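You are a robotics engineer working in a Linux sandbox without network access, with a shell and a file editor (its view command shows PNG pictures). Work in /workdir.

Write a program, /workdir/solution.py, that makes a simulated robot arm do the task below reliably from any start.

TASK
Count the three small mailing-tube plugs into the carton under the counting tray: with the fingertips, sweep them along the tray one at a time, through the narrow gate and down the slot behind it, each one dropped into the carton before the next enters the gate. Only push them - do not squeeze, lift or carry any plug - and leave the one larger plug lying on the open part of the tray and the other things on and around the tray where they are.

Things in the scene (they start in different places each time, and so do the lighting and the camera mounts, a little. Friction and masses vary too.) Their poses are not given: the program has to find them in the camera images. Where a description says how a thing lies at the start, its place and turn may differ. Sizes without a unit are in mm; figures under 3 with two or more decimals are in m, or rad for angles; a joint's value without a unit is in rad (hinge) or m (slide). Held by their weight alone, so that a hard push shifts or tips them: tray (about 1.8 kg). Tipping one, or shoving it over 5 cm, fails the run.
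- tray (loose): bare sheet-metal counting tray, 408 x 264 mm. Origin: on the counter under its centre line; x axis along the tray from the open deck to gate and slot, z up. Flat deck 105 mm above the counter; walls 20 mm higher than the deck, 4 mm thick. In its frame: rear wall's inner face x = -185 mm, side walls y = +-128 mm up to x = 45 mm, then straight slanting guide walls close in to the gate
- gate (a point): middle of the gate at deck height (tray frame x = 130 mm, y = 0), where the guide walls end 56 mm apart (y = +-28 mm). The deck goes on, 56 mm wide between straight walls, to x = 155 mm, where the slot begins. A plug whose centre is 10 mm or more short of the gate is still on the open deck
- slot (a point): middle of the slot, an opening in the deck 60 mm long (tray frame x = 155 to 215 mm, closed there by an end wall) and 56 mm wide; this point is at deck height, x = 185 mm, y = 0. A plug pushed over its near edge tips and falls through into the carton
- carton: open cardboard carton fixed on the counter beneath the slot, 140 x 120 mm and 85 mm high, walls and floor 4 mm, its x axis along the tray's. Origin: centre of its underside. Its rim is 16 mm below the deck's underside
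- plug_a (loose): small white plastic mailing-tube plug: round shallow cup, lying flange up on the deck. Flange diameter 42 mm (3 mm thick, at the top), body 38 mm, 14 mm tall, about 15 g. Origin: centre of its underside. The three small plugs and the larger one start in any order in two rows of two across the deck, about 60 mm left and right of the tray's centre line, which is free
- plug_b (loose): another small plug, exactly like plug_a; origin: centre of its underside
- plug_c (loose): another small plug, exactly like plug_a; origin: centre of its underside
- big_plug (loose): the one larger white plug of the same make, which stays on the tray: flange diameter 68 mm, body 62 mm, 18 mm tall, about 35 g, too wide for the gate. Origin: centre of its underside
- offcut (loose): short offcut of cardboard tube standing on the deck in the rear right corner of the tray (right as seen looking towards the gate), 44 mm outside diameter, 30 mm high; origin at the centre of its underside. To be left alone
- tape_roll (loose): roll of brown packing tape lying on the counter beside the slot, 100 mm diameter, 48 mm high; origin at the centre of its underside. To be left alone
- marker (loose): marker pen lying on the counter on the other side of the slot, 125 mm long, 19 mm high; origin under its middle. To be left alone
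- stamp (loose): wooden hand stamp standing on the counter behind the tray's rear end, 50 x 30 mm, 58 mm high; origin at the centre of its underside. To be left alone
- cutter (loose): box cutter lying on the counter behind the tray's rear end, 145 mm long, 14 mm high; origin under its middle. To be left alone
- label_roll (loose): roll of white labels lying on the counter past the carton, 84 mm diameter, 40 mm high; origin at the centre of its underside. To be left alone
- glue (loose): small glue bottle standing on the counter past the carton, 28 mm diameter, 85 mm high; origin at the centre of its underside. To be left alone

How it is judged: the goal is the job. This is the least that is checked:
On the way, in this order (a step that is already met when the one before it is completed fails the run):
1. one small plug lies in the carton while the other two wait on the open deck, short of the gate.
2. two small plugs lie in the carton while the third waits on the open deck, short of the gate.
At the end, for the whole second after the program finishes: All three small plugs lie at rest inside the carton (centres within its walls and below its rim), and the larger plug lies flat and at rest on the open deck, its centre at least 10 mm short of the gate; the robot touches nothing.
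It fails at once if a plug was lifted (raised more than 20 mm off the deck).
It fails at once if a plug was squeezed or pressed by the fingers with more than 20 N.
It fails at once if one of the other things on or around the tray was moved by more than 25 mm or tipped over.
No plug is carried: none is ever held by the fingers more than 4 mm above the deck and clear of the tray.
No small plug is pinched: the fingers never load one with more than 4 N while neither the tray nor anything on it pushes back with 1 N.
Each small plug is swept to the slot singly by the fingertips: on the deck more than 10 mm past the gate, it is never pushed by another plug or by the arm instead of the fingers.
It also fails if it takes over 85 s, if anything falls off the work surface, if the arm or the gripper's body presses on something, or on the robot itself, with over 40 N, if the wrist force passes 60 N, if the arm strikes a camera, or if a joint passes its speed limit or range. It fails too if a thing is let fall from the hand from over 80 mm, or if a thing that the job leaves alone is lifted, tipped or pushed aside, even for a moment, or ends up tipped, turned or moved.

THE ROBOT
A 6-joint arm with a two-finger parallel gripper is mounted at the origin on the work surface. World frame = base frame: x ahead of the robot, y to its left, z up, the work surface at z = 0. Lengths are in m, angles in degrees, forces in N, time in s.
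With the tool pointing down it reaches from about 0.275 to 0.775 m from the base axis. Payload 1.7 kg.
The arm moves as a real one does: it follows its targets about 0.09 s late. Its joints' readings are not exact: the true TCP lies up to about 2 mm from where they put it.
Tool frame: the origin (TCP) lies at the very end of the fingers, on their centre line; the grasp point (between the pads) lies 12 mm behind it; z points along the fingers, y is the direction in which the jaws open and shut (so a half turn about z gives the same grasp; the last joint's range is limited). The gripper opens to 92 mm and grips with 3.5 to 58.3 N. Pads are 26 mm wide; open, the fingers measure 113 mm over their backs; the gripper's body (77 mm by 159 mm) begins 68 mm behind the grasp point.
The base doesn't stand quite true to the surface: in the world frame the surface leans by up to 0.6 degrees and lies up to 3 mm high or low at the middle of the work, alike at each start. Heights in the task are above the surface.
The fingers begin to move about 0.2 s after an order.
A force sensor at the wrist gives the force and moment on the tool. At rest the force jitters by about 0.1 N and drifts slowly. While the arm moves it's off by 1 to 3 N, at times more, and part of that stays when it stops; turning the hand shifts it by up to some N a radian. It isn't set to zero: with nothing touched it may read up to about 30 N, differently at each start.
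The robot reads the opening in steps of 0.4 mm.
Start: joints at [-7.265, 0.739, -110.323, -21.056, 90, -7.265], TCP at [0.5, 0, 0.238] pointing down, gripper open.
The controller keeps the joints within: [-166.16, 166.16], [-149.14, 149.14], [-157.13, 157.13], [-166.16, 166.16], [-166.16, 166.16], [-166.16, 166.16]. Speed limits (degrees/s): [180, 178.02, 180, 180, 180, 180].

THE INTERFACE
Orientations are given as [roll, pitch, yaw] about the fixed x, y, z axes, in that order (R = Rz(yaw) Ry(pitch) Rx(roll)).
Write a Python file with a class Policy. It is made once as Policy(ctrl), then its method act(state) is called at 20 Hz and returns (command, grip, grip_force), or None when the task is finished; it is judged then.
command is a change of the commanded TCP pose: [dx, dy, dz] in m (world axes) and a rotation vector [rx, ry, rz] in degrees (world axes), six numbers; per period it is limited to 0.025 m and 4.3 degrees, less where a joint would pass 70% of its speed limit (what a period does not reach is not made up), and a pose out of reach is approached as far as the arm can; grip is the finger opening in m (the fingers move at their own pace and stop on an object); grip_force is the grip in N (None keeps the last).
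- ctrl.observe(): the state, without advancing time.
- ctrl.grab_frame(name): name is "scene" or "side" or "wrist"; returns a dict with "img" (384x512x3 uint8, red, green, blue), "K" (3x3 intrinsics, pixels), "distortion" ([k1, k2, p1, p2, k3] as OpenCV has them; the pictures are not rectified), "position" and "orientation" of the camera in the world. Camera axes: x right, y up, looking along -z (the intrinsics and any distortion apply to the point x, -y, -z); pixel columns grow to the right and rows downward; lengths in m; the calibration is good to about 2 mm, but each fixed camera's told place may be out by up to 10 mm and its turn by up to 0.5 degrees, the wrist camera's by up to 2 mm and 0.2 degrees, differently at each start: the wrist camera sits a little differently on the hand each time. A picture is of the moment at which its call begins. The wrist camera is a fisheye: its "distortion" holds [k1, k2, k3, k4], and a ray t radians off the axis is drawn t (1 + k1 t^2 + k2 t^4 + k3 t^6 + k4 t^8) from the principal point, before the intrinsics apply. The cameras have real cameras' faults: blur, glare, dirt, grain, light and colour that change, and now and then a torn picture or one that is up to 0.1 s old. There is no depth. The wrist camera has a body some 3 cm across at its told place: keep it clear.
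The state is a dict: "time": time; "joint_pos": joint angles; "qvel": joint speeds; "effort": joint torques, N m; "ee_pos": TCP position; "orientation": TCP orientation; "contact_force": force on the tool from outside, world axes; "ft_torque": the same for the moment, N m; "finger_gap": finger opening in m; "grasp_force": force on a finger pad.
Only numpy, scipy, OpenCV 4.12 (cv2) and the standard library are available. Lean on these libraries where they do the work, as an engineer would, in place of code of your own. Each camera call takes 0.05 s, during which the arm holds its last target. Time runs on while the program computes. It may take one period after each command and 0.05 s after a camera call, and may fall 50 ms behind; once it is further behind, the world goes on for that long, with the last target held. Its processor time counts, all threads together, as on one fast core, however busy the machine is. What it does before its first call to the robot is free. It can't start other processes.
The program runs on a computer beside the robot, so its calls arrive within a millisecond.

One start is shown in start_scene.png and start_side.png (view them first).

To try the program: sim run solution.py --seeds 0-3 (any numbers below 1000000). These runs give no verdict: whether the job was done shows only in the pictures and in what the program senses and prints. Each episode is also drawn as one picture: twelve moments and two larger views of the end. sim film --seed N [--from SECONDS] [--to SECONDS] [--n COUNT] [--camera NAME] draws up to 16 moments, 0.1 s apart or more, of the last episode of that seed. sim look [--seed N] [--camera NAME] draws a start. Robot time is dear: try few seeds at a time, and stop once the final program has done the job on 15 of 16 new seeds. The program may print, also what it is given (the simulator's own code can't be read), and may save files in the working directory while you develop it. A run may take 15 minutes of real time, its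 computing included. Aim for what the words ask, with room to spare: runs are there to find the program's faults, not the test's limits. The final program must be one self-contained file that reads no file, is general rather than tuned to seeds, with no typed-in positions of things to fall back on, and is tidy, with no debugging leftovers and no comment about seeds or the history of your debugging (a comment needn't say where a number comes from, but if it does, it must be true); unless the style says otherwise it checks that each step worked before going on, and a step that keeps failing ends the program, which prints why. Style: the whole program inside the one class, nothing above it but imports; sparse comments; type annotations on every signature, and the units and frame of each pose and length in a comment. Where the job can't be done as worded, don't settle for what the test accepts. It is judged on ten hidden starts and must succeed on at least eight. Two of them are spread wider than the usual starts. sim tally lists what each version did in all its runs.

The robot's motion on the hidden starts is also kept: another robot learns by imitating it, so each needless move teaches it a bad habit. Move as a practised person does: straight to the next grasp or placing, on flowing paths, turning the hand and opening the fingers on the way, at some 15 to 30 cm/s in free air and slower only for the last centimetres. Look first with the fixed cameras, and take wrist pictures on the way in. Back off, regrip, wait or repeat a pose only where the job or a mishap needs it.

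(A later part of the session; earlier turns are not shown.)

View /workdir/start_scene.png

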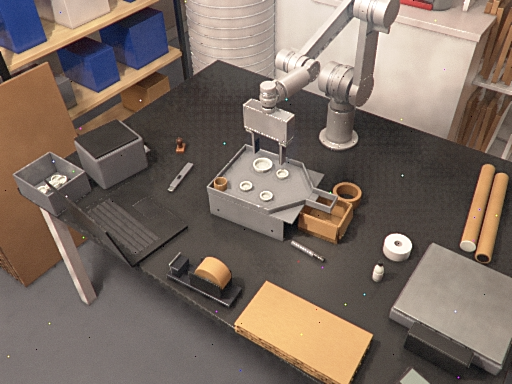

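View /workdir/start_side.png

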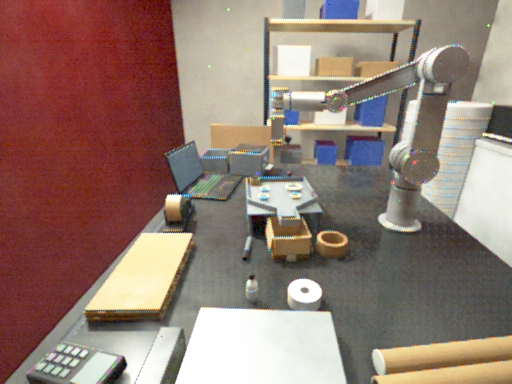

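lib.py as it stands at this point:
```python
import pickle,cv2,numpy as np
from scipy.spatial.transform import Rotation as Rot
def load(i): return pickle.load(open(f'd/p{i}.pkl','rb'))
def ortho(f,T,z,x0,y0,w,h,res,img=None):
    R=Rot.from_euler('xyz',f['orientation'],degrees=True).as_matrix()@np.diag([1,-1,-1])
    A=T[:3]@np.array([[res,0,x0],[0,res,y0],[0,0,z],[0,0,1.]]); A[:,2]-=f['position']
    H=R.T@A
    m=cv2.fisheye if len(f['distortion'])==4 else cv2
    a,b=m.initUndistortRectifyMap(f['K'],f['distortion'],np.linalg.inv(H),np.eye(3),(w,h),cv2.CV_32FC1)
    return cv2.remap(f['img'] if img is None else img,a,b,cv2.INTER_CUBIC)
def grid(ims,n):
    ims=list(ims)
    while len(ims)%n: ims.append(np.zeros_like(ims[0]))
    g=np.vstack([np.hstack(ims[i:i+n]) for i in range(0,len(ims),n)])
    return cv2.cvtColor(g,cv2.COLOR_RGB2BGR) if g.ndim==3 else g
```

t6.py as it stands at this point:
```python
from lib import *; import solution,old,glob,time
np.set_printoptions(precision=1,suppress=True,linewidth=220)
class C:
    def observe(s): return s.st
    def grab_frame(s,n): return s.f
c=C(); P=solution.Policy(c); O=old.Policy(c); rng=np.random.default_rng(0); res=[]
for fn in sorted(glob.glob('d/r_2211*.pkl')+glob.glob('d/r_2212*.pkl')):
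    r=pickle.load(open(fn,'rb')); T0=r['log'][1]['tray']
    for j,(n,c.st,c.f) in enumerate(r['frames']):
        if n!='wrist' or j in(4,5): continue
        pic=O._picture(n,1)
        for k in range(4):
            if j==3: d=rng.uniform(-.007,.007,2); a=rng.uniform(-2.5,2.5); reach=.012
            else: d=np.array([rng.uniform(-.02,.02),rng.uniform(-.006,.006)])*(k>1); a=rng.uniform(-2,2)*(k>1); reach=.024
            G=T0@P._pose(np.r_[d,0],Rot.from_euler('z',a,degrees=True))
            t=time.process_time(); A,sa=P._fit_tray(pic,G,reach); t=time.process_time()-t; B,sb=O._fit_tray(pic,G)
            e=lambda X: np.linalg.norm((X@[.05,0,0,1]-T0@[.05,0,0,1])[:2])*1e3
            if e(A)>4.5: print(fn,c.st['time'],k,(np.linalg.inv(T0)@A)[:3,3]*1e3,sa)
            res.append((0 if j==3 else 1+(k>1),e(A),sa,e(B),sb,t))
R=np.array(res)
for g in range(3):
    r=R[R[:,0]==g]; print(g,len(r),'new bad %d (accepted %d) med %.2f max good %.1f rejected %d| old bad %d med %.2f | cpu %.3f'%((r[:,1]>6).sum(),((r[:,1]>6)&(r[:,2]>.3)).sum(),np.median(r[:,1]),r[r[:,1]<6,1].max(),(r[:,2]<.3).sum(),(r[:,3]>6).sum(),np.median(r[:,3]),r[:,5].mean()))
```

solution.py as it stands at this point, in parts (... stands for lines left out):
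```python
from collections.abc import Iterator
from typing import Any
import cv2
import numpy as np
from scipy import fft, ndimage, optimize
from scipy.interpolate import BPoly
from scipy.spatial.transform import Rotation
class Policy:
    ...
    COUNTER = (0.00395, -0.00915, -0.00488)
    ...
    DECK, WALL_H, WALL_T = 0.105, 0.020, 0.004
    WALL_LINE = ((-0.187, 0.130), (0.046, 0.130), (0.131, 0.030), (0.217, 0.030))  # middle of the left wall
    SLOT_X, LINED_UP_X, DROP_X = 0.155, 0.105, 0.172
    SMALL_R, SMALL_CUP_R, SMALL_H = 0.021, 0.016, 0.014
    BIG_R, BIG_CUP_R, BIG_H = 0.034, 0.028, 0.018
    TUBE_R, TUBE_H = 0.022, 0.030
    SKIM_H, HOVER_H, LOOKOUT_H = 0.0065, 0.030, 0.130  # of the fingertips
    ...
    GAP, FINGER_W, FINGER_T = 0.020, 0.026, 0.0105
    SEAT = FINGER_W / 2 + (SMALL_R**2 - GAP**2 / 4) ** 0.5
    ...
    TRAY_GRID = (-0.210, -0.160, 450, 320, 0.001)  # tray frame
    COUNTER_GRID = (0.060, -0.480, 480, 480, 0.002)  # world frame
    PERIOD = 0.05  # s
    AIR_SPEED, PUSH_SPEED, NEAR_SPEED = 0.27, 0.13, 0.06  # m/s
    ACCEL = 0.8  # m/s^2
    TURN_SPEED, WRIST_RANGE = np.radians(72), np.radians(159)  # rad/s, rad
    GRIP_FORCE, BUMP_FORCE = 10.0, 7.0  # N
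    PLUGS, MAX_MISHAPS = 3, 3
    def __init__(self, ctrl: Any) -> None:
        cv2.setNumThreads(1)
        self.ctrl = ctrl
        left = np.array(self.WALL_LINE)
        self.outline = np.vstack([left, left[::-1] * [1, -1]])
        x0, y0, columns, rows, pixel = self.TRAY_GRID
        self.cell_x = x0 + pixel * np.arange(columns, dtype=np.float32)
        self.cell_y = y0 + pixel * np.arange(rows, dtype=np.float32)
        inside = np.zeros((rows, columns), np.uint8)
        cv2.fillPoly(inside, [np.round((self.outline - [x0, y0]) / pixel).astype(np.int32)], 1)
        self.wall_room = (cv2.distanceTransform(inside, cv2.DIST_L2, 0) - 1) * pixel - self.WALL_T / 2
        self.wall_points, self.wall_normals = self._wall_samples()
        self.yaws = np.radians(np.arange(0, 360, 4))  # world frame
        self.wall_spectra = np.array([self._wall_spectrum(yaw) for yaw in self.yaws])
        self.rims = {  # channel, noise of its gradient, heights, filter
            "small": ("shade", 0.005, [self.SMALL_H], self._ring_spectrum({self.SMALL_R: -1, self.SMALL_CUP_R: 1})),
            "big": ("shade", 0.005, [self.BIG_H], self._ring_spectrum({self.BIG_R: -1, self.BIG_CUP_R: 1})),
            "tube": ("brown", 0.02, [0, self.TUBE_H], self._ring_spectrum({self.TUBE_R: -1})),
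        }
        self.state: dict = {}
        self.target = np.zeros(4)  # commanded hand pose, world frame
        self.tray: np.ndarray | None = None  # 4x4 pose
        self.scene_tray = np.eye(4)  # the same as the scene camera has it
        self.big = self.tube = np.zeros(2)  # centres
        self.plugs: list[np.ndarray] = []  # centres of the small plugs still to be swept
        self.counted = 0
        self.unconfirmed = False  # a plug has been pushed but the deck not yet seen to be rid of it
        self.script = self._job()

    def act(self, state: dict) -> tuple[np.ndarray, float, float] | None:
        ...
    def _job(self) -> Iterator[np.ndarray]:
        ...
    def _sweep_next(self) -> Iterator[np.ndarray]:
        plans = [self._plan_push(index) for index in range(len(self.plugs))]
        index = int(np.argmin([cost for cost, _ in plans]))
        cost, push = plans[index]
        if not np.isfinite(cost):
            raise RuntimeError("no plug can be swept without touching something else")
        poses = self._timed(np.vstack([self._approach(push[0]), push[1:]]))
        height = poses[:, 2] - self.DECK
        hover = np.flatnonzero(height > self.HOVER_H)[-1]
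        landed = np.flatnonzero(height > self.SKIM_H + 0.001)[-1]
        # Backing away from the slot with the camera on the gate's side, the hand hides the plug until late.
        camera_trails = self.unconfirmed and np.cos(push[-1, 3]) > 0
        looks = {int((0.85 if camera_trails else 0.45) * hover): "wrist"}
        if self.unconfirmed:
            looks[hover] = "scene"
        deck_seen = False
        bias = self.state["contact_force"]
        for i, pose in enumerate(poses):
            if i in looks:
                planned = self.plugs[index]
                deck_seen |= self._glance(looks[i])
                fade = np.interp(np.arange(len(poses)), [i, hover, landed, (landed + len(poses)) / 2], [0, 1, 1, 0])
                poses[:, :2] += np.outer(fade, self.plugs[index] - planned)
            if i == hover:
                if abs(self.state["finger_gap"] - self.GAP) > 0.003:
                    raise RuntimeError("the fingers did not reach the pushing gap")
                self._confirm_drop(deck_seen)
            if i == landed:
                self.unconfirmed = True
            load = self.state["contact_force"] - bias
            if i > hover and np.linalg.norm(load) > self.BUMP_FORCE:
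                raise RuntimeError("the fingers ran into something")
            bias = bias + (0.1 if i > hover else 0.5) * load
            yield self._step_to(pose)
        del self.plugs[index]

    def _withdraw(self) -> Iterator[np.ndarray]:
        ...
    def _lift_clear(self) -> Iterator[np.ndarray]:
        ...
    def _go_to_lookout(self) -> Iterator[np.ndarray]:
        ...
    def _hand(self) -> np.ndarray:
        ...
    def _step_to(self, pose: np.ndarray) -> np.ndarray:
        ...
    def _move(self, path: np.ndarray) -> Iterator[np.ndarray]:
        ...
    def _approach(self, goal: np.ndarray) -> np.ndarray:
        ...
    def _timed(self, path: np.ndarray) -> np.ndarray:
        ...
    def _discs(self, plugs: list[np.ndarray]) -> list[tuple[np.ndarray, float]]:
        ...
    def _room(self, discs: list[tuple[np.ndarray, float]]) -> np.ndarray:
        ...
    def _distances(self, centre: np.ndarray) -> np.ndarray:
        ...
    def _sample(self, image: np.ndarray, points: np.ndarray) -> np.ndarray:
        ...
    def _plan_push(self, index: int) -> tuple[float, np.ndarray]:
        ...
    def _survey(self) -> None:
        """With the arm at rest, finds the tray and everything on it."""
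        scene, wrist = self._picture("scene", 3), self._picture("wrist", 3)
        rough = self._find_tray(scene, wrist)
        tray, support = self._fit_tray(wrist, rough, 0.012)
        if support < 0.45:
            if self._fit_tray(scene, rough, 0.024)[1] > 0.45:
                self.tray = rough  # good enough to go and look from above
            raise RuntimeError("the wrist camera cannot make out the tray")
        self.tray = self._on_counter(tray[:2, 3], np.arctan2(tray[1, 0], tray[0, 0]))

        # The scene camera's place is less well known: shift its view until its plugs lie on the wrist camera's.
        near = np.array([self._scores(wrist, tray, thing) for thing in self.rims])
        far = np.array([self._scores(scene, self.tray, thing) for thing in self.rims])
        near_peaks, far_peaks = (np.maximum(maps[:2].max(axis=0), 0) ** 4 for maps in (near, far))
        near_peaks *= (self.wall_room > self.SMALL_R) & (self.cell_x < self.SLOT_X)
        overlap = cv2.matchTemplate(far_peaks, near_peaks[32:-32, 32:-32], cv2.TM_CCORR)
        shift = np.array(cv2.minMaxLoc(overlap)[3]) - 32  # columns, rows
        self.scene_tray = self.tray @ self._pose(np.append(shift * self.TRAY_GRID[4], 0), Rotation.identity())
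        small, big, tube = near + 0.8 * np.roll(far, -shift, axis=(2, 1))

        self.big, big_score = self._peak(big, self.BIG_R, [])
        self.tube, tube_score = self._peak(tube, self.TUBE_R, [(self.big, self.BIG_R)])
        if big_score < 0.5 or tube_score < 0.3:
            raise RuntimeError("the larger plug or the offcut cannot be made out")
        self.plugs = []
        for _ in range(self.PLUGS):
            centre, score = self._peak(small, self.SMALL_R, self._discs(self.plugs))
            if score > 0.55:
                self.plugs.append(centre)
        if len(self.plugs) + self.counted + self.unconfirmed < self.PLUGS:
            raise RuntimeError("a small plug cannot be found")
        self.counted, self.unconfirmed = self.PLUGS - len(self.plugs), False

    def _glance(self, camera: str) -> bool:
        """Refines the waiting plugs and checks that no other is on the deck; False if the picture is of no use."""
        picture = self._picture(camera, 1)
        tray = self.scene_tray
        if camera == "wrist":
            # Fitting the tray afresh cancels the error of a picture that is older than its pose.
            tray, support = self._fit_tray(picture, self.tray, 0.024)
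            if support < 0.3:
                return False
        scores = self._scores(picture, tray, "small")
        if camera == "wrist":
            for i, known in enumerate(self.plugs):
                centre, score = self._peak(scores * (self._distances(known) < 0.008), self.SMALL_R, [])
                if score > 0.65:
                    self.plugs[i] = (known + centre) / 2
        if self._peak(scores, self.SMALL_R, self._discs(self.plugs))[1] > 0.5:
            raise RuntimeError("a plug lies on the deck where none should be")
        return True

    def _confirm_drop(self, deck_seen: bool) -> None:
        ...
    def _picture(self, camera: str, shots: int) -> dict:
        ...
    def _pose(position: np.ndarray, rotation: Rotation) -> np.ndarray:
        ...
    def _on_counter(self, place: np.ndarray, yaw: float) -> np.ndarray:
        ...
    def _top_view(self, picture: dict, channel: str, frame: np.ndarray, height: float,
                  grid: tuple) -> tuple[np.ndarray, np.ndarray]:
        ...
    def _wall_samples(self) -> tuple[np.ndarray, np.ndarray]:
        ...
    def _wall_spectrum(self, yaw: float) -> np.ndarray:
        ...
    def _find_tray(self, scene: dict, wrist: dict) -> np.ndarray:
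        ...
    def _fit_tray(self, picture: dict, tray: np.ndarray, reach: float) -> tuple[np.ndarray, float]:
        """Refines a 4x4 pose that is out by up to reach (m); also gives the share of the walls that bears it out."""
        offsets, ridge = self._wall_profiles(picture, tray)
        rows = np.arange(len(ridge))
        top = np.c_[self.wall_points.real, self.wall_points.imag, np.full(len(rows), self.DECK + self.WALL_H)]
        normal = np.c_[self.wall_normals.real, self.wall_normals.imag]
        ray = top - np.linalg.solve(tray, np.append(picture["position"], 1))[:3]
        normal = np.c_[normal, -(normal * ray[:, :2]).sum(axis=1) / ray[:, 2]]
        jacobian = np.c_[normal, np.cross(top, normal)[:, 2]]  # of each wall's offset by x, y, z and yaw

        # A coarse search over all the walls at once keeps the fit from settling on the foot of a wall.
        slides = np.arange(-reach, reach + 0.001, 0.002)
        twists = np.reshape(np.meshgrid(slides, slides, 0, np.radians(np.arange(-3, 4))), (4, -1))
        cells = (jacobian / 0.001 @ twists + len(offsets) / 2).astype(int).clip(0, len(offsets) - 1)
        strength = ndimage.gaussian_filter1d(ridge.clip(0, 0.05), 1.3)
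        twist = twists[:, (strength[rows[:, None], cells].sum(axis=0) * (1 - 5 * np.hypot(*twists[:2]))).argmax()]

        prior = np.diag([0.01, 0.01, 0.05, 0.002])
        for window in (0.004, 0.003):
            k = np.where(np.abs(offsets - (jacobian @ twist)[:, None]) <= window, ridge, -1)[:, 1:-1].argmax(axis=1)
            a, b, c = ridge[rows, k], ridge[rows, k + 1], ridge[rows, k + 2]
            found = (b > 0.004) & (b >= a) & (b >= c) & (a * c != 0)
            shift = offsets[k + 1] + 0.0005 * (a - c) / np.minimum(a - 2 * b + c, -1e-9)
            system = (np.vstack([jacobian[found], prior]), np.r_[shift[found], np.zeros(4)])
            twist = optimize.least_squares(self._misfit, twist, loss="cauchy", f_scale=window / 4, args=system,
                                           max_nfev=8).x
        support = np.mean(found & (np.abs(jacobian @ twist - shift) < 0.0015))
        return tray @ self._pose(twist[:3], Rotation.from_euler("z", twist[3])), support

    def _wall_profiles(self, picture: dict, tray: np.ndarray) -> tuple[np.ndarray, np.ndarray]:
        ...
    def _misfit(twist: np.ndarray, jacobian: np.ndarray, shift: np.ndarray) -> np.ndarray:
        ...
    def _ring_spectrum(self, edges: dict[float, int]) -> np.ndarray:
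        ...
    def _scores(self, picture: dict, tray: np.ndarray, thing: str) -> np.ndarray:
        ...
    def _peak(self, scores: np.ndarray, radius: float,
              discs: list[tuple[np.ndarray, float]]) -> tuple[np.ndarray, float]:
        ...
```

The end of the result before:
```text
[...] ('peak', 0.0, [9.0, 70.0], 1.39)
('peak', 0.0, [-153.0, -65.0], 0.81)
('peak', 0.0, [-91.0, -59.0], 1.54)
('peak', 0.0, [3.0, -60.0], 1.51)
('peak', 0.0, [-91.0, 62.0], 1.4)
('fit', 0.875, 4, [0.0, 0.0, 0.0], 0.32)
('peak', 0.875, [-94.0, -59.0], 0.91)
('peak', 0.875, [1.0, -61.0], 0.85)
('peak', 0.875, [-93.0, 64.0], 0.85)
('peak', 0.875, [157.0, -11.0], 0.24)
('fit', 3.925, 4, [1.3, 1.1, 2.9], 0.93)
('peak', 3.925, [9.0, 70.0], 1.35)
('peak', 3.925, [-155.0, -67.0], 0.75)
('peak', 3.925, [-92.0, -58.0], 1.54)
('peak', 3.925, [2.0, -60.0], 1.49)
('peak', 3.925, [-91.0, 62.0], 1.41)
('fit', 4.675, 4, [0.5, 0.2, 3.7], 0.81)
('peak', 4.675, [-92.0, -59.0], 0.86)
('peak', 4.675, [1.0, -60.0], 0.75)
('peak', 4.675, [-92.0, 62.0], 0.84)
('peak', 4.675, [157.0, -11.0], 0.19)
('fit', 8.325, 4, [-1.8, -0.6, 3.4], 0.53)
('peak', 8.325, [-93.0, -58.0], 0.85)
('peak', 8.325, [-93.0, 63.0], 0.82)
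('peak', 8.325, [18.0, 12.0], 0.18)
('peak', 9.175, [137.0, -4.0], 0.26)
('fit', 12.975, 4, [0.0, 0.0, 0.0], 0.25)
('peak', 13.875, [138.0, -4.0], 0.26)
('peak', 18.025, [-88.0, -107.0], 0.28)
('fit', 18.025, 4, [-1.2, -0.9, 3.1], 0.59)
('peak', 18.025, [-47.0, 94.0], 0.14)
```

```bash
cd /workdir; python3 - <<'E'
s=open('solution.py').read()
def rep(a,b):
    global s
    assert s.count(a)==1,(a,s.count(a)); s=s.replace(a,b)
rep('''            system = (np.vstack([jacobian[found], prior]), np.r_[shift[found], np.zeros(4)])
            twist = optimize.least_squares(self._misfit, twist, loss="cauchy", f_scale=window / 4, args=system,
                                           max_nfev=8).x
''','''            system = (np.vstack([jacobian[found], prior]), np.r_[(shift - jacobian @ twist)[found], -prior @ twist])
            twist = twist + optimize.least_squares(self._misfit, np.zeros(4), loss="cauchy", f_scale=window / 4,
                                                   args=system, max_nfev=8).x
''')
rep('''        self.counted = 0
''','''        self.unsure: list[bool] = []  # for each, whether the wrist camera has yet to see it well
        self.counted = 0
''')
rep('''        self.plugs = []
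        for _''','''        self.plugs, self.unsure = [], []
        for _''')
rep('''                self.plugs.append(centre)
''','''                self.plugs.append(centre)
                self.unsure.append(near[0][self._distances(centre) < 0.002].max() < 0.55)
''')
rep('''        if camera == "wrist":
            for i, known in enumerate(self.plugs):
                centre, score = self._peak(scores * (self._distances(known) < 0.008), self.SMALL_R, [])
                if score > 0.65:
                    self.plugs[i] = (known + centre) / 2
''','''        for i, known in enumerate(self.plugs):
            if camera == "wrist" and self.unsure[i]:
                centre, score = self._peak(scores * (self._distances(known) < 0.006), self.SMALL_R, [])
                if score > 0.65:  # a picture taken on the move is itself a little out
                    self.plugs[i], self.unsure[i] = (known + centre) / 2, False
''')
rep("Refines the waiting plugs and checks that no other is on the deck; False if the picture is of no use.","Refines the unsure plugs and checks that none is astray on the deck; False if the picture is of no use.")
rep("        del self.plugs[index]\n","        del self.plugs[index], self.unsure[index]\n")
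rep('''        # Backing away from the slot with the camera on the gate's side, the hand hides the plug until late.
        camera_trails = self.unconfirmed and np.cos(push[-1, 3]) > 0
        looks = {int((0.85 if camera_trails else 0.45) * hover): "wrist"}
        if self.unconfirmed:
            looks[hover] = "scene"
''','''        looks = {}
        if self.unconfirmed:
            # With the camera on the gate's side of the hand, the deck comes into its view only late.
            camera_trails = np.cos(push[-1, 3]) > 0
            looks = {int((0.85 if camera_trails else 0.45) * hover): "wrist", hover: "scene"}
        elif any(self.unsure):
            looks = {int(0.45 * hover): "wrist"}
''')
open('solution.py','w').write(s)
E
cat > t8.py <<'E'
from lib import *; from solution import Policy
np.set_printoptions(precision=1,suppress=True,linewidth=200)
class C:
    def observe(s): return s.st
    def grab_frame(s,n): s.k+=1; return s.f[n][s.k%len(s.f[n])]
c=C(); c.k=0; P=Policy(c)
for i in range(16):
    p=load(i); c.st=p['s']; c.f=p; P._survey(); sc=P._scores(P._picture('scene',3),P.scene_tray,'small')
    print(i,P.tray[:2,3]*1e3,[int(u) for u in P.unsure],[((P._peak(sc*(P._distances(k)<.01),.021,[])[0]-k)*1e3).round().tolist() for k in P.plugs])
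E
python3 t8.py; python3 t6.py | tail -3; cat solution.py
```

```text
0 [499.7 -54.1] [0, 0, 0] [[1.0, 0.0], [0.0, 0.0], [0.0, 0.0]]
1 [559.2  76. ] [0, 0, 0] [[0.0, 0.0], [0.0, 1.0], [0.0, 0.0]]
2 [566.2  52.6] [0, 0, 0] [[-1.0, 1.0], [0.0, 0.0], [1.0, 0.0]]
3 [538.3  95.1] [1, 1, 1] [[0.0, 0.0], [1.0, 0.0], [0.0, 2.0]]
4 [508.3 100.1] [0, 0, 1] [[-1.0, 1.0], [1.0, -1.0], [0.0, 0.0]]
5 [539.  114.5] [0, 0, 0] [[0.0, 1.0], [0.0, 2.0], [-2.0, 2.0]]
6 [546.4  -6.9] [0, 0, 0] [[0.0, 0.0], [0.0, 0.0], [1.0, 0.0]]
7 [544.1 -42.6] [0, 0, 0] [[1.0, 0.0], [0.0, 0.0], [0.0, 1.0]]
8 [ 532.9 -133.9] [0, 0, 1] [[0.0, 0.0], [0.0, 1.0], [1.0, 1.0]]
9 [537.8 -35.1] [0, 0, 0] [[-1.0, 1.0], [-1.0, 0.0], [0.0, 0.0]]
10 [572.8 -31.2] [0, 0, 0] [[0.0, 0.0], [0.0, 0.0], [1.0, 0.0]]
11 [ 522.9 -134.4] [0, 0, 0] [[0.0, -1.0], [-1.0, -1.0], [-1.0, 0.0]]
12 [558.5 -71.7] [0, 0, 0] [[0.0, 1.0], [-1.0, 0.0], [-1.0, -1.0]]
13 [491.7 161.8] [0, 0, 1] [[0.0, 0.0], [1.0, -1.0], [0.0, 0.0]]
14 [495.3  75.9] [0, 0, 1] [[-1.0, 1.0], [0.0, 0.0], [1.0, 0.0]]
15 [563.5  45.3] [0, 0, 0] [[0.0, 0.0], [-1.0, 0.0], [0.0, 0.0]]
0 32 new bad 0 (accepted 0) med 0.12 max good 0.3 rejected 0| old bad 0 med 0.01 | cpu 0.027
1 120 new bad 4 (accepted 4) med 1.73 max good 5.3 rejected 0| old bad 10 med 1.86 | cpu 0.059
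2 120 new bad 4 (accepted 4) med 1.75 max good 5.9 rejected 0| old bad 9 med 1.74 | cpu 0.060
from collections.abc import Iterator
from typing import Any

import cv2
import numpy as np
from scipy import fft, ndimage, optimize
from scipy.interpolate import BPoly
from scipy.spatial.transform import Rotation


class Policy:
    """Sweeps the small plugs down the slot, each cradled between the edges of the slightly parted fingertips.

    Lengths are in m, angles in rad, forces in N, times in s. Positions are in the tray frame unless marked
    otherwise. A hand pose is [x, y, z, yaw] of the downward-pointing TCP; a 4x4 pose maps its frame to the world.
    """

    # The counter is z = a x + b y + c in the world frame (m), as calibrated by touching the tray's deck.
    COUNTER = (0.00395, -0.00915, -0.00488)

    # Tray frame, m. DECK is the deck's z; heights (_H) are above the deck; _R are radii.
    DECK, WALL_H, WALL_T = 0.105, 0.020, 0.004
    WALL_LINE = ((-0.187, 0.130), (0.046, 0.130), (0.131, 0.030), (0.217, 0.030))  # middle of the left wall
    SLOT_X, LINED_UP_X, DROP_X = 0.155, 0.105, 0.172
    SMALL_R, SMALL_CUP_R, SMALL_H = 0.021, 0.016, 0.014
    BIG_R, BIG_CUP_R, BIG_H = 0.034, 0.028, 0.018
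    TUBE_R, TUBE_H = 0.022, 0.030
    SKIM_H, HOVER_H, LOOKOUT_H = 0.0065, 0.030, 0.130  # of the fingertips

    # Tool frame, m. SEAT is the distance from the TCP to the centre of a cradled plug.
    GAP, FINGER_W, FINGER_T = 0.020, 0.026, 0.0105
    SEAT = FINGER_W / 2 + (SMALL_R**2 - GAP**2 / 4) ** 0.5

    # Top-down views: (x of first column, y of first row, columns, rows, pixel size), m.
    TRAY_GRID = (-0.210, -0.160, 450, 320, 0.001)  # tray frame
    COUNTER_GRID = (0.060, -0.480, 480, 480, 0.002)  # world frame

    PERIOD = 0.05  # s
    AIR_SPEED, PUSH_SPEED, NEAR_SPEED = 0.27, 0.13, 0.06  # m/s
    ACCEL = 0.8  # m/s^2
    TURN_SPEED, WRIST_RANGE = np.radians(72), np.radians(159)  # rad/s, rad
    GRIP_FORCE, BUMP_FORCE = 10.0, 7.0  # N
    PLUGS, MAX_MISHAPS = 3, 3

    def __init__(self, ctrl: Any) -> None:
        cv2.setNumThreads(1)
        self.ctrl = ctrl
        left = np.array(self.WALL_LINE)
        self.outline = np.vstack([left, left[::-1] * [1, -1]])
        x0, y0, columns, rows, pixel = self.TRAY_GRID
        self.cell_x = x0 + pixel * np.arange(columns, dtype=np.float32)
        self.cell_y = y0 + pixel * np.arange(rows, dtype=np.float32)
        inside = np.zeros((rows, columns), np.uint8)
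        cv2.fillPoly(inside, [np.round((self.outline - [x0, y0]) / pixel).astype(np.int32)], 1)
        self.wall_room = (cv2.distanceTransform(inside, cv2.DIST_L2, 0) - 1) * pixel - self.WALL_T / 2
        self.wall_points, self.wall_normals = self._wall_samples()
        self.yaws = np.radians(np.arange(0, 360, 4))  # world frame
        self.wall_spectra = np.array([self._wall_spectrum(yaw) for yaw in self.yaws])
        self.rims = {  # channel, noise of its gradient, heights, filter
            "small": ("shade", 0.005, [self.SMALL_H], self._ring_spectrum({self.SMALL_R: -1, self.SMALL_CUP_R: 1})),
            "big": ("shade", 0.005, [self.BIG_H], self._ring_spectrum({self.BIG_R: -1, self.BIG_CUP_R: 1})),
            "tube": ("brown", 0.02, [0, self.TUBE_H], self._ring_spectrum({self.TUBE_R: -1})),
        }
        self.state: dict = {}
        self.target = np.zeros(4)  # commanded hand pose, world frame
        self.tray: np.ndarray | None = None  # 4x4 pose
        self.scene_tray = np.eye(4)  # the same as the scene camera has it
        self.big = self.tube = np.zeros(2)  # centres
        self.plugs: list[np.ndarray] = []  # centres of the small plugs still to be swept
        self.unsure: list[bool] = []  # for each, whether the wrist camera has yet to see it well
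        self.counted = 0
        self.unconfirmed = False  # a plug has been pushed but the deck not yet seen to be rid of it
        self.script = self._job()

    def act(self, state: dict) -> tuple[np.ndarray, float, float] | None:
        if not self.state:
            self.target = np.append(state["ee_pos"], np.radians(state["orientation"][2]))
        self.state = state
        step = next(self.script, None)
        if step is None:
            return None
        self.target = self.target + step
        return np.r_[step[:3], 0, 0, np.degrees(step[3])], self.GAP, self.GRIP_FORCE

    # The job. Generators yield each period's change of the hand pose, world frame.

    def _job(self) -> Iterator[np.ndarray]:
        for attempt in range(self.MAX_MISHAPS + 1):
            try:
                if attempt:
                    yield from self._go_to_lookout()
                self._survey()
                while self.plugs:
                    yield from self._sweep_next()
                yield from self._withdraw()
                print(f"Counted {self.counted} plugs into the carton.")
                return
            except RuntimeError as mishap:
                print(f"Mishap: {mishap}.")
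                yield from self._lift_clear()
        print(f"Giving up after {self.MAX_MISHAPS + 1} mishaps, with {self.counted} plugs counted.")

    def _sweep_next(self) -> Iterator[np.ndarray]:
        plans = [self._plan_push(index) for index in range(len(self.plugs))]
        index = int(np.argmin([cost for cost, _ in plans]))
        cost, push = plans[index]
        if not np.isfinite(cost):
            raise RuntimeError("no plug can be swept without touching something else")
        poses = self._timed(np.vstack([self._approach(push[0]), push[1:]]))
        height = poses[:, 2] - self.DECK
        hover = np.flatnonzero(height > self.HOVER_H)[-1]
        landed = np.flatnonzero(height > self.SKIM_H + 0.001)[-1]
        looks = {}
        if self.unconfirmed:
            # With the camera on the gate's side of the hand, the deck comes into its view only late.
            camera_trails = np.cos(push[-1, 3]) > 0
            looks = {int((0.85 if camera_trails else 0.45) * hover): "wrist", hover: "scene"}
        elif any(self.unsure):
            looks = {int(0.45 * hover): "wrist"}
        deck_seen = False
        bias = self.state["contact_force"]
        for i, pose in enumerate(poses):
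            if i in looks:
                planned = self.plugs[index]
                deck_seen |= self._glance(looks[i])
                fade = np.interp(np.arange(len(poses)), [i, hover, landed, (landed + len(poses)) / 2], [0, 1, 1, 0])
                poses[:, :2] += np.outer(fade, self.plugs[index] - planned)
            if i == hover:
                if abs(self.state["finger_gap"] - self.GAP) > 0.003:
                    raise RuntimeError("the fingers did not reach the pushing gap")
                self._confirm_drop(deck_seen)
            if i == landed:
                self.unconfirmed = True
            load = self.state["contact_force"] - bias
            if i > hover and np.linalg.norm(load) > self.BUMP_FORCE:
                raise RuntimeError("the fingers ran into something")
            bias = bias + (0.1 if i > hover else 0.5) * load
            yield self._step_to(pose)
        del self.plugs[index], self.unsure[index]

    def _withdraw(self) -> Iterator[np.ndarray]:
        start = self._hand()
        end = np.r_[start[:2] - [0.06, 0], self.DECK + 0.10, start[3]]
        yield from self._move(np.linspace(start, end, 40))
        self._confirm_drop(self._glance("scene") | self._glance("wrist"))

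    def _lift_clear(self) -> Iterator[np.ndarray]:
        if self.tray is not None:
            start = self._hand()
            if start[2] < self.DECK + self.HOVER_H + 0.01:
                yield from self._move(np.linspace(start, np.r_[start[:2], self.DECK + 0.06, start[3]], 40))

    def _go_to_lookout(self) -> Iterator[np.ndarray]:
        if self.tray is not None:
            start = self._hand()
            yaw = start[3] - self.target[3]  # as at the start, which leaves both cameras a clear view
            end = np.array([-0.07 * np.cos(yaw), -0.07 * np.sin(yaw), self.DECK + self.LOOKOUT_H, yaw])
            if np.linalg.norm(end - start) > 0.005:
                yield from self._move(np.linspace(start, end, 40))
        yield from [np.zeros(4)] * 6

    # Motion.

    def _hand(self) -> np.ndarray:
        """The commanded hand pose in the tray frame."""
        position = np.linalg.solve(self.tray, np.append(self.target[:3], 1))[:3]
        return np.append(position, self.target[3] - np.arctan2(self.tray[1, 0], self.tray[0, 0]))

    def _step_to(self, pose: np.ndarray) -> np.ndarray:
        step = pose - self._hand()
        return np.append(self.tray[:3, :3] @ step[:3], step[3])

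    def _move(self, path: np.ndarray) -> Iterator[np.ndarray]:
        for pose in self._timed(path):
            yield self._step_to(pose)

    def _approach(self, goal: np.ndarray) -> np.ndarray:
        """Hand poses from the present one, over everything on the tray and straight down to the goal."""
        start = self._hand()
        hover = np.r_[goal[:2], self.DECK + self.HOVER_H, goal[3]]
        above = hover + [0, 0, 0.035, 0]
        if start[2] < hover[2]:
            rise = (hover[2] - start[2]) * np.array([-0.6, 0, 1, 0])  # backwards, between the walls of the gate
            lead = np.linspace(start, start + rise, 12, endpoint=False)
            knots = [start + rise, start + 2.2 * rise, above, hover]
        else:
            lead = np.empty((0, 4))
            knots = [start, (start + above) / 2, above, hover]
        arc = BPoly(np.array(knots)[:, None], [0, 1])(np.linspace(0, 1, 100, endpoint=False))
        return np.vstack([lead, arc, np.linspace(hover, goal, 16)])

    def _timed(self, path: np.ndarray) -> np.ndarray:
        """Resamples hand poses at one per period, from rest to rest, slowing in bends and close to the deck."""
        weighted = path * [1, 1, 1, 0.1]  # a radian of turn counts as 0.1 m
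        along = np.r_[0, np.cumsum(np.linalg.norm(np.diff(weighted, axis=0), axis=1))]
        s, ds = np.linspace(0, along[-1], max(int(along[-1] / 0.001), 4), retstep=True)
        path = np.column_stack([np.interp(s, along, column) for column in path.T])
        rate = np.gradient(ndimage.gaussian_filter1d(path, 2, axis=0, mode="nearest"), ds, axis=0)
        bend = np.linalg.norm(np.gradient(rate[:, :3], ds, axis=0), axis=1)
        height = path[:, 2] - self.DECK
        limit = np.interp(height, [self.SKIM_H, self.HOVER_H], [self.PUSH_SPEED, self.AIR_SPEED])
        landing = (height < self.HOVER_H) & (rate[:, 2] < -0.3)
        limit[ndimage.binary_dilation(landing, iterations=6)] = self.NEAR_SPEED
        limit[(height < self.SKIM_H + 0.001) & (path[:, 0] > self.SLOT_X - 0.06)] = 1.4 * self.NEAR_SPEED
        limit = np.minimum(limit / (np.linalg.norm(rate[:, :3], axis=1) + 1e-9), np.sqrt(self.ACCEL / (bend + 1e-9)))
        limit = np.minimum(limit, self.TURN_SPEED / (np.abs(rate[:, 3]) + 1e-9))
        limit[[0, -1]] = 0
        speed = np.sqrt((limit**2 + 2 * self.ACCEL * np.abs(s[:, None] - s)).min(axis=1))
        time = np.r_[0, np.cumsum(2 * ds / (speed[1:] + speed[:-1]))]
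        ticks = np.linspace(0, time[-1], int(time[-1] / self.PERIOD) + 2)[1:]
        return np.column_stack([np.interp(ticks, time, column) for column in path.T])

    # Planning. Points of the plane are complex numbers x + iy here.

    def _discs(self, plugs: list[np.ndarray]) -> list[tuple[np.ndarray, float]]:
        """Centre and radius of these small plugs and of the things that stay on the deck."""
        return [(centre, self.SMALL_R) for centre in plugs] + [(self.big, self.BIG_R), (self.tube, self.TUBE_R)]

    def _room(self, discs: list[tuple[np.ndarray, float]]) -> np.ndarray:
        """Distance (m) from each cell of TRAY_GRID to the nearest wall or disc."""
        room = self.wall_room
        for centre, radius in discs:
            room = np.minimum(room, self._distances(centre) - radius)
        return room

    def _distances(self, centre: np.ndarray) -> np.ndarray:
        x, y = centre.tolist()
        return np.sqrt((self.cell_x - x) ** 2 + (self.cell_y[:, None] - y) ** 2)

    def _sample(self, image: np.ndarray, points: np.ndarray) -> np.ndarray:
        """Values of a TRAY_GRID image at the given points."""
        x0, y0, _, _, pixel = self.TRAY_GRID
        cells = ((points - complex(x0, y0)) * (1 / pixel)).astype(np.complex64, order="C")
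        cells = cells.view(np.float32).reshape(len(points), -1, 2)
        values = cv2.remap(image.astype(np.float32), cells, None, cv2.INTER_LINEAR, borderMode=cv2.BORDER_REPLICATE)
        return values.reshape(points.shape)

    def _plan_push(self, index: int) -> tuple[float, np.ndarray]:
        """Cost and hand poses of the best Bezier curve that takes one plug to the gate and over the slot."""
        room = self._room(self._discs(self.plugs[:index] + self.plugs[index + 1:]))
        start = complex(*self.plugs[index])
        end = complex(np.clip(start.real + 0.04, self.LINED_UP_X, self.DROP_X - 0.005))
        heading, lead, tail = (grid.ravel() for grid in np.meshgrid(
            np.radians(np.arange(-20, 101, 5)) * (-1 if start.imag > 0 else 1),
            abs(end - start) * np.array([0.15, 0.25, 0.35, 0.5, 0.65]),
            abs(end - start) * np.array([0.25, 0.4, 0.55, 0.7])))
        knots = np.broadcast_arrays(start, start + lead * np.exp(1j * heading), end - tail, end)
        curves = BPoly(np.array(knots)[:, None], [0, 1])
        u = np.linspace(0, 1, 25)
        centre, velocity = curves(u), curves(u, 1)
        ahead = velocity / np.abs(velocity)
        yaw = np.unwrap(np.angle(ahead), axis=0)
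        curvature = (np.abs((curves(u, 2) / velocity).imag) / np.abs(velocity)).max(axis=0)

        half = complex(self.FINGER_W / 2, self.GAP / 2 + self.FINGER_T)
< truncated lines 275-292 >
...d
        base = complex(*np.linalg.inv(self.tray)[:2, 3])
        swing = np.angle((tcp - base) / (complex(*hand[:2]) - base))
        flips = np.pi * np.arange(-2, 3)
        turn = yaw + flips[:, None, None] - hand[3]
        last_joint = np.radians(self.state["joint_pos"][5]) + swing - turn
        cost = cost + 0.5 * np.abs(turn[:, 0]) / self.TURN_SPEED
        cost[np.abs(last_joint).max(axis=1) > self.WRIST_RANGE] = np.inf
        flip, best = np.unravel_index(cost.argmin(), cost.shape)

        u = np.linspace(0, 1, 120)
        curve = BPoly(curves.c[..., best], [0, 1])
        yaw = np.unwrap(np.angle(curve(u, 1)))
        tcp = np.r_[landing[best], curve(u) - self.SEAT * np.exp(1j * yaw), self.DROP_X - self.SEAT]
        yaw = np.pad(yaw, 1, "edge") + flips[flip]
        return cost[flip, best], np.column_stack([tcp.real, tcp.imag, np.full(len(tcp), self.DECK + self.SKIM_H), yaw])

    # Seeing.

    def _survey(self) -> None:
        """With the arm at rest, finds the tray and everything on it."""
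        scene, wrist = self._picture("scene", 3), self._picture("wrist", 3)
        rough = self._find_tray(scene, wrist)
        tray, support = self._fit_tray(wrist, rough, 0.012)
        if support < 0.45:
            if self._fit_tray(scene, rough, 0.024)[1] > 0.45:
                self.tray = rough  # good enough to go and look from above
            raise RuntimeError("the wrist camera cannot make out the tray")
        self.tray = self._on_counter(tray[:2, 3], np.arctan2(tray[1, 0], tray[0, 0]))

        # The scene camera's place is less well known: shift its view until its plugs lie on the wrist camera's.
        near = np.array([self._scores(wrist, tray, thing) for thing in self.rims])
        far = np.array([self._scores(scene, self.tray, thing) for thing in self.rims])
        near_peaks, far_peaks = (np.maximum(maps[:2].max(axis=0), 0) ** 4 for maps in (near, far))
        near_peaks *= (self.wall_room > self.SMALL_R) & (self.cell_x < self.SLOT_X)
        overlap = cv2.matchTemplate(far_peaks, near_peaks[32:-32, 32:-32], cv2.TM_CCORR)
        shift = np.array(cv2.minMaxLoc(overlap)[3]) - 32  # columns, rows
        self.scene_tray = self.tray @ self._pose(np.append(shift * self.TRAY_GRID[4], 0), Rotation.identity())
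        small, big, tube = near + 0.8 * np.roll(far, -shift, axis=(2, 1))

        self.big, big_score = self._peak(big, self.BIG_R, [])
        self.tube, tube_score = self._peak(tube, self.TUBE_R, [(self.big, self.BIG_R)])
        if big_score < 0.5 or tube_score < 0.3:
            raise RuntimeError("the larger plug or the offcut cannot be made out")
        self.plugs, self.unsure = [], []
        for _ in range(self.PLUGS):
            centre, score = self._peak(small, self.SMALL_R, self._discs(self.plugs))
            if score > 0.55:
                self.plugs.append(centre)
                self.unsure.append(near[0][self._distances(centre) < 0.002].max() < 0.55)
        if len(self.plugs) + self.counted + self.unconfirmed < self.PLUGS:
            raise RuntimeError("a small plug cannot be found")
        self.counted, self.unconfirmed = self.PLUGS - len(self.plugs), False

    def _glance(self, camera: str) -> bool:
        """Refines the unsure plugs and checks that none is astray on the deck; False if the picture is of no use."""
        picture = self._picture(camera, 1)
        tray = self.scene_tray
        if camera == "wrist":
            # Fitting the tray afresh cancels the error of a picture that is older than its pose.
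            tray, support = self._fit_tray(picture, self.tray, 0.024)
            if support < 0.3:
                return False
        scores = self._scores(picture, tray, "small")
        for i, known in enumerate(self.plugs):
            if camera == "wrist" and self.unsure[i]:
                centre, score = self._peak(scores * (self._distances(known) < 0.006), self.SMALL_R, [])
                if score > 0.65:  # a picture taken on the move is itself a little out
                    self.plugs[i], self.unsure[i] = (known + centre) / 2, False
        if self._peak(scores, self.SMALL_R, self._discs(self.plugs))[1] > 0.5:
            raise RuntimeError("a plug lies on the deck where none should be")
        return True

    def _confirm_drop(self, deck_seen: bool) -> None:
        if self.unconfirmed:
            if not deck_seen:
                raise RuntimeError("no picture shows whether the last plug dropped")
            self.counted += 1
            self.unconfirmed = False

    def _picture(self, camera: str, shots: int) -> dict:
        """One frame or the median of three, with the hand's 4x4 pose and opening at that moment."""
        state = self.ctrl.observe()
        frames = [self.ctrl.grab_frame(camera) for _ in range(shots)]
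        a, b, c = frames[0]["img"], frames[shots // 2]["img"], frames[-1]["img"]
        rgb = np.clip(c, np.minimum(a, b), np.maximum(a, b))
        tool = self._pose(state["ee_pos"], Rotation.from_euler("xyz", state["orientation"], degrees=True))
        red, green, blue = cv2.split(rgb.astype(np.float32) + 12)
        return {**frames[0], "shade": np.log(red + green + blue), "brown": np.log(red / blue),
                "tool": tool, "gap": state["finger_gap"]}

    @staticmethod
    def _pose(position: np.ndarray, rotation: Rotation) -> np.ndarray:
        pose = np.eye(4)
        pose[:3, :3], pose[:3, 3] = rotation.as_matrix(), position
        return pose

    def _on_counter(self, place: np.ndarray, yaw: float) -> np.ndarray:
        """4x4 pose of a thing standing on the counter at this x, y and yaw of the world frame."""
        a, b, c = self.COUNTER
        rotation = Rotation.from_rotvec([b, -a, 0]) * Rotation.from_euler("z", yaw)
        return self._pose(np.append(place, place @ [a, b] + c), rotation)

    def _top_view(self, picture: dict, channel: str, frame: np.ndarray, height: float,
                  grid: tuple) -> tuple[np.ndarray, np.ndarray]:
        """The picture laid onto the plane at a height above the deck, and a mask of what the hand leaves in view."""
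        x0, y0, columns, rows, pixel = grid
        z = self.DECK + height
        axes = Rotation.from_euler("xyz", picture["orientation"], degrees=True).as_matrix() * [1, -1, -1]
        # The lens map is smooth, so it is computed at every fifth cell and enlarged.
        rays = frame[:3] @ [[5 * pixel, 0, x0 + 2 * pixel], [0, 5 * pixel, y0 + 2 * pixel], [0, 0, z], [0, 0, 1]]
        rays[:, 2] -= picture["position"]
        lens = cv2.fisheye if len(picture["distortion"]) == 4 else cv2
        maps = lens.initUndistortRectifyMap(picture["K"], picture["distortion"], np.linalg.inv(axes.T @ rays),
                                            np.eye(3), (columns // 5, rows // 5), cv2.CV_32FC1)
        u, v = (cv2.resize(np.clip(coarse, -1e4, 1e4), (columns, rows)) for coarse in maps)
        view = cv2.remap(picture[channel], u, v, cv2.INTER_LINEAR, borderMode=cv2.BORDER_REPLICATE)
        seen = cv2.remap(np.ones(picture[channel].shape, np.uint8), u, v, cv2.INTER_NEAREST)

        inner, outer = picture["gap"] / 2 - 0.002, picture["gap"] / 2 + self.FINGER_T + 0.002
        boxes = [((-0.040, 0.040), (-0.083, 0.083), (-0.150, -0.118)),  # tool frame, m
                 ((-0.015, 0.015), (-0.083, 0.083), (-0.120, -0.085)),
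                 ((-0.015, 0.015), (inner, outer), (-0.090, 0.002)),
                 ((-0.015, 0.015), (-outer, -inner), (-0.090, 0.002))]
        eye = np.linalg.solve(frame, np.append(picture["position"], 1))
        for box in boxes:
            corners = np.linalg.solve(frame, picture["tool"] @ np.reshape(np.meshgrid(*box, 1), (4, -1))).T
            shadow = eye[:2] + (corners[:, :2] - eye[:2]) * (eye[2] - z) / (eye[2] - corners[:, 2:3])
            cv2.fillConvexPoly(seen, cv2.convexHull(np.round((shadow - [x0, y0]) / pixel).astype(np.int32)), 0)
        return view, seen

    def _wall_samples(self) -> tuple[np.ndarray, np.ndarray]:
        """Points along the top of the walls and the unit normals there, as x + iy."""
        corners = self.outline @ [1, 1j]
        points, normals = [], []
        for a, b in zip(corners, np.roll(corners, -1)):
            length = abs(b - a)
            along = np.linspace(0.014, length - 0.014, int(length / 0.016))
            points += list(a + along * (b - a) / length)
            normals += [1j * (b - a) / length] * len(along)
        return np.array(points), np.array(normals)

    def _wall_spectrum(self, yaw: float) -> np.ndarray:
        """Correlation filter for the walls of a tray at this yaw, on every third cell of COUNTER_GRID."""
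        _, _, columns, rows, pixel = self.COUNTER_GRID
        template = np.zeros((rows // 3, columns // 3), np.complex64)
        normals = self.wall_normals * np.exp(1j * yaw)
        for along in np.linspace(-0.006, 0.006, 5):
            cells = np.round((self.wall_points * np.exp(1j * yaw) + 1j * normals * along) / (3 * pixel))
            np.add.at(template, (cells.imag.astype(int), cells.real.astype(int)), normals**2)
        return np.conj(fft.fft2(template))

    def _find_tray(self, scene: dict, wrist: dict) -> np.ndarray:
        """Rough 4x4 pose of the tray, by correlating its outline with bright ridges all over the counter."""
        ridges = 0
        for picture, blur in ((scene, 4.0), (wrist, 1.8)):
            view, seen = self._top_view(picture, "shade", np.eye(4), self.WALL_H, self.COUNTER_GRID)
            view = cv2.GaussianBlur(view, (0, 0), 1.3)
            xx, yy, xy = (cv2.Sobel(view, -1, dx, dy, scale=0.25) for dx, dy in ((2, 0), (0, 2), (1, 1)))
            weight = seen * (xx + yy < 0) / (cv2.magnitude(yy - xx, 2 * xy) + 0.015)
            ridges += cv2.GaussianBlur(cv2.merge([(yy - xx) * weight, -2 * xy * weight]), (0, 0), blur)[::3, ::3]
        spectrum = fft.fft2(ridges[..., 0] + 1j * ridges[..., 1])
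        matches = [cv2.minMaxLoc(fft.ifft2(walls * spectrum).real) for walls in self.wall_spectra]
        best = np.argmax([match[1] for match in matches])
        x0, y0, _, _, pixel = self.COUNTER_GRID
        return self._on_counter(np.array(matches[best][3]) * 3 * pixel + [x0, y0], self.yaws[best])

    def _fit_tray(self, picture: dict, tray: np.ndarray, reach: float) -> tuple[np.ndarray, float]:
        """Refines a 4x4 pose that is out by up to reach (m); also gives the share of the walls that bears it out."""
        offsets, ridge = self._wall_profiles(picture, tray)
        rows = np.arange(len(ridge))
        top = np.c_[self.wall_points.real, self.wall_points.imag, np.full(len(rows), self.DECK + self.WALL_H)]
        normal = np.c_[self.wall_normals.real, self.wall_normals.imag]
        ray = top - np.linalg.solve(tray, np.append(picture["position"], 1))[:3]
        normal = np.c_[normal, -(normal * ray[:, :2]).sum(axis=1) / ray[:, 2]]
        jacobian = np.c_[normal, np.cross(top, normal)[:, 2]]  # of each wall's offset by x, y, z and yaw

        # A coarse search over all the walls at once keeps the fit from settling on the foot of a wall.
        slides = np.arange(-reach, reach + 0.001, 0.002)
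        twists = np.reshape(np.meshgrid(slides, slides, 0, np.radians(np.arange(-3, 4))), (4, -1))
        cells = (jacobian / 0.001 @ twists + len(offsets) / 2).astype(int).clip(0, len(offsets) - 1)
        strength = ndimage.gaussian_filter1d(ridge.clip(0, 0.05), 1.3)
        twist = twists[:, (strength[rows[:, None], cells].sum(axis=0) * (1 - 5 * np.hypot(*twists[:2]))).argmax()]

        prior = np.diag([0.01, 0.01, 0.05, 0.002])
        for window in (0.004, 0.003):
            k = np.where(np.abs(offsets - (jacobian @ twist)[:, None]) <= window, ridge, -1)[:, 1:-1].argmax(axis=1)
            a, b, c = ridge[rows, k], ridge[rows, k + 1], ridge[rows, k + 2]
            found = (b > 0.004) & (b >= a) & (b >= c) & (a * c != 0)
            shift = offsets[k + 1] + 0.0005 * (a - c) / np.minimum(a - 2 * b + c, -1e-9)
            system = (np.vstack([jacobian[found], prior]), np.r_[(shift - jacobian @ twist)[found], -prior @ twist])
            twist = twist + optimize.least_squares(self._misfit, np.zeros(4), loss="cauchy", f_scale=window / 4,
                                                   args=system, max_nfev=8).x
        support = np.mean(found & (np.abs(jacobian @ twist - shift) < 0.0015))
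        return tray @ self._pose(twist[:3], Rotation.from_euler("z", twist[3])), support

    def _wall_profiles(self, picture: dict, tray: np.ndarray) -> tuple[np.ndarray, np.ndarray]:
        """Offsets (m) across the walls and, for each wall point, how much of a bright ridge lies at each."""
        view, seen = self._top_view(picture, "shade", tray, self.WALL_H, self.TRAY_GRID)
        offsets = np.arange(-32, 33) * 0.001
        patch = offsets[:, None] + 1j * np.linspace(-0.007, 0.007, 8)
        points = self.wall_points[:, None, None] + self.wall_normals[:, None, None] * patch
        ridge = -ndimage.gaussian_filter1d(self._sample(view, points).mean(axis=2), 1.6, order=2)
        return offsets, ridge * (self._sample(seen, points).min(axis=2) > 0.99)

    @staticmethod
    def _misfit(twist: np.ndarray, jacobian: np.ndarray, shift: np.ndarray) -> np.ndarray:
        return jacobian @ twist - shift

    def _ring_spectrum(self, edges: dict[float, int]) -> np.ndarray:
        """Correlation filter for concentric edges, {radius: sign of the change going outwards}."""
        _, _, columns, rows, pixel = self.TRAY_GRID
        cells = columns * fft.fftfreq(columns) + 1j * rows * fft.fftfreq(rows)[:, None]
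        ring = sum(sign * np.exp(-0.5 * (np.abs(cells) - radius / pixel) ** 2) for radius, sign in edges.items())
        return np.conj(fft.fft2(ring * np.exp(1j * np.angle(cells)) / np.abs(ring).sum())).astype(np.complex64)

    def _scores(self, picture: dict, tray: np.ndarray, thing: str) -> np.ndarray:
        """How well, up to 1, the rims of a thing match the picture at each cell of TRAY_GRID."""
        channel, noise, heights, spectrum = self.rims[thing]
        field = 0
        for height in heights:
            view, seen = self._top_view(picture, channel, tray, height, self.TRAY_GRID)
            view = cv2.GaussianBlur(view, (0, 0), 1.0)
            gx, gy = cv2.Sobel(view, -1, 1, 0, scale=1 / 8), cv2.Sobel(view, -1, 0, 1, scale=1 / 8)
            field += (gx + 1j * gy) * (seen / (cv2.magnitude(gx, gy) + noise))
        return fft.ifft2(fft.fft2(field) * spectrum).real / len(heights)

    def _peak(self, scores: np.ndarray, radius: float,
              discs: list[tuple[np.ndarray, float]]) -> tuple[np.ndarray, float]:
        """Centre and score of the best place on the deck where a thing of this radius fits beside the discs."""
        fits = (self._room(discs) > radius - 0.005) & (self.cell_x < self.SLOT_X + 0.003)
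        _, score, _, (column, row) = cv2.minMaxLoc(scores, fits.astype(np.uint8))
        return np.array([self.cell_x[column], self.cell_y[row]], float), score
```

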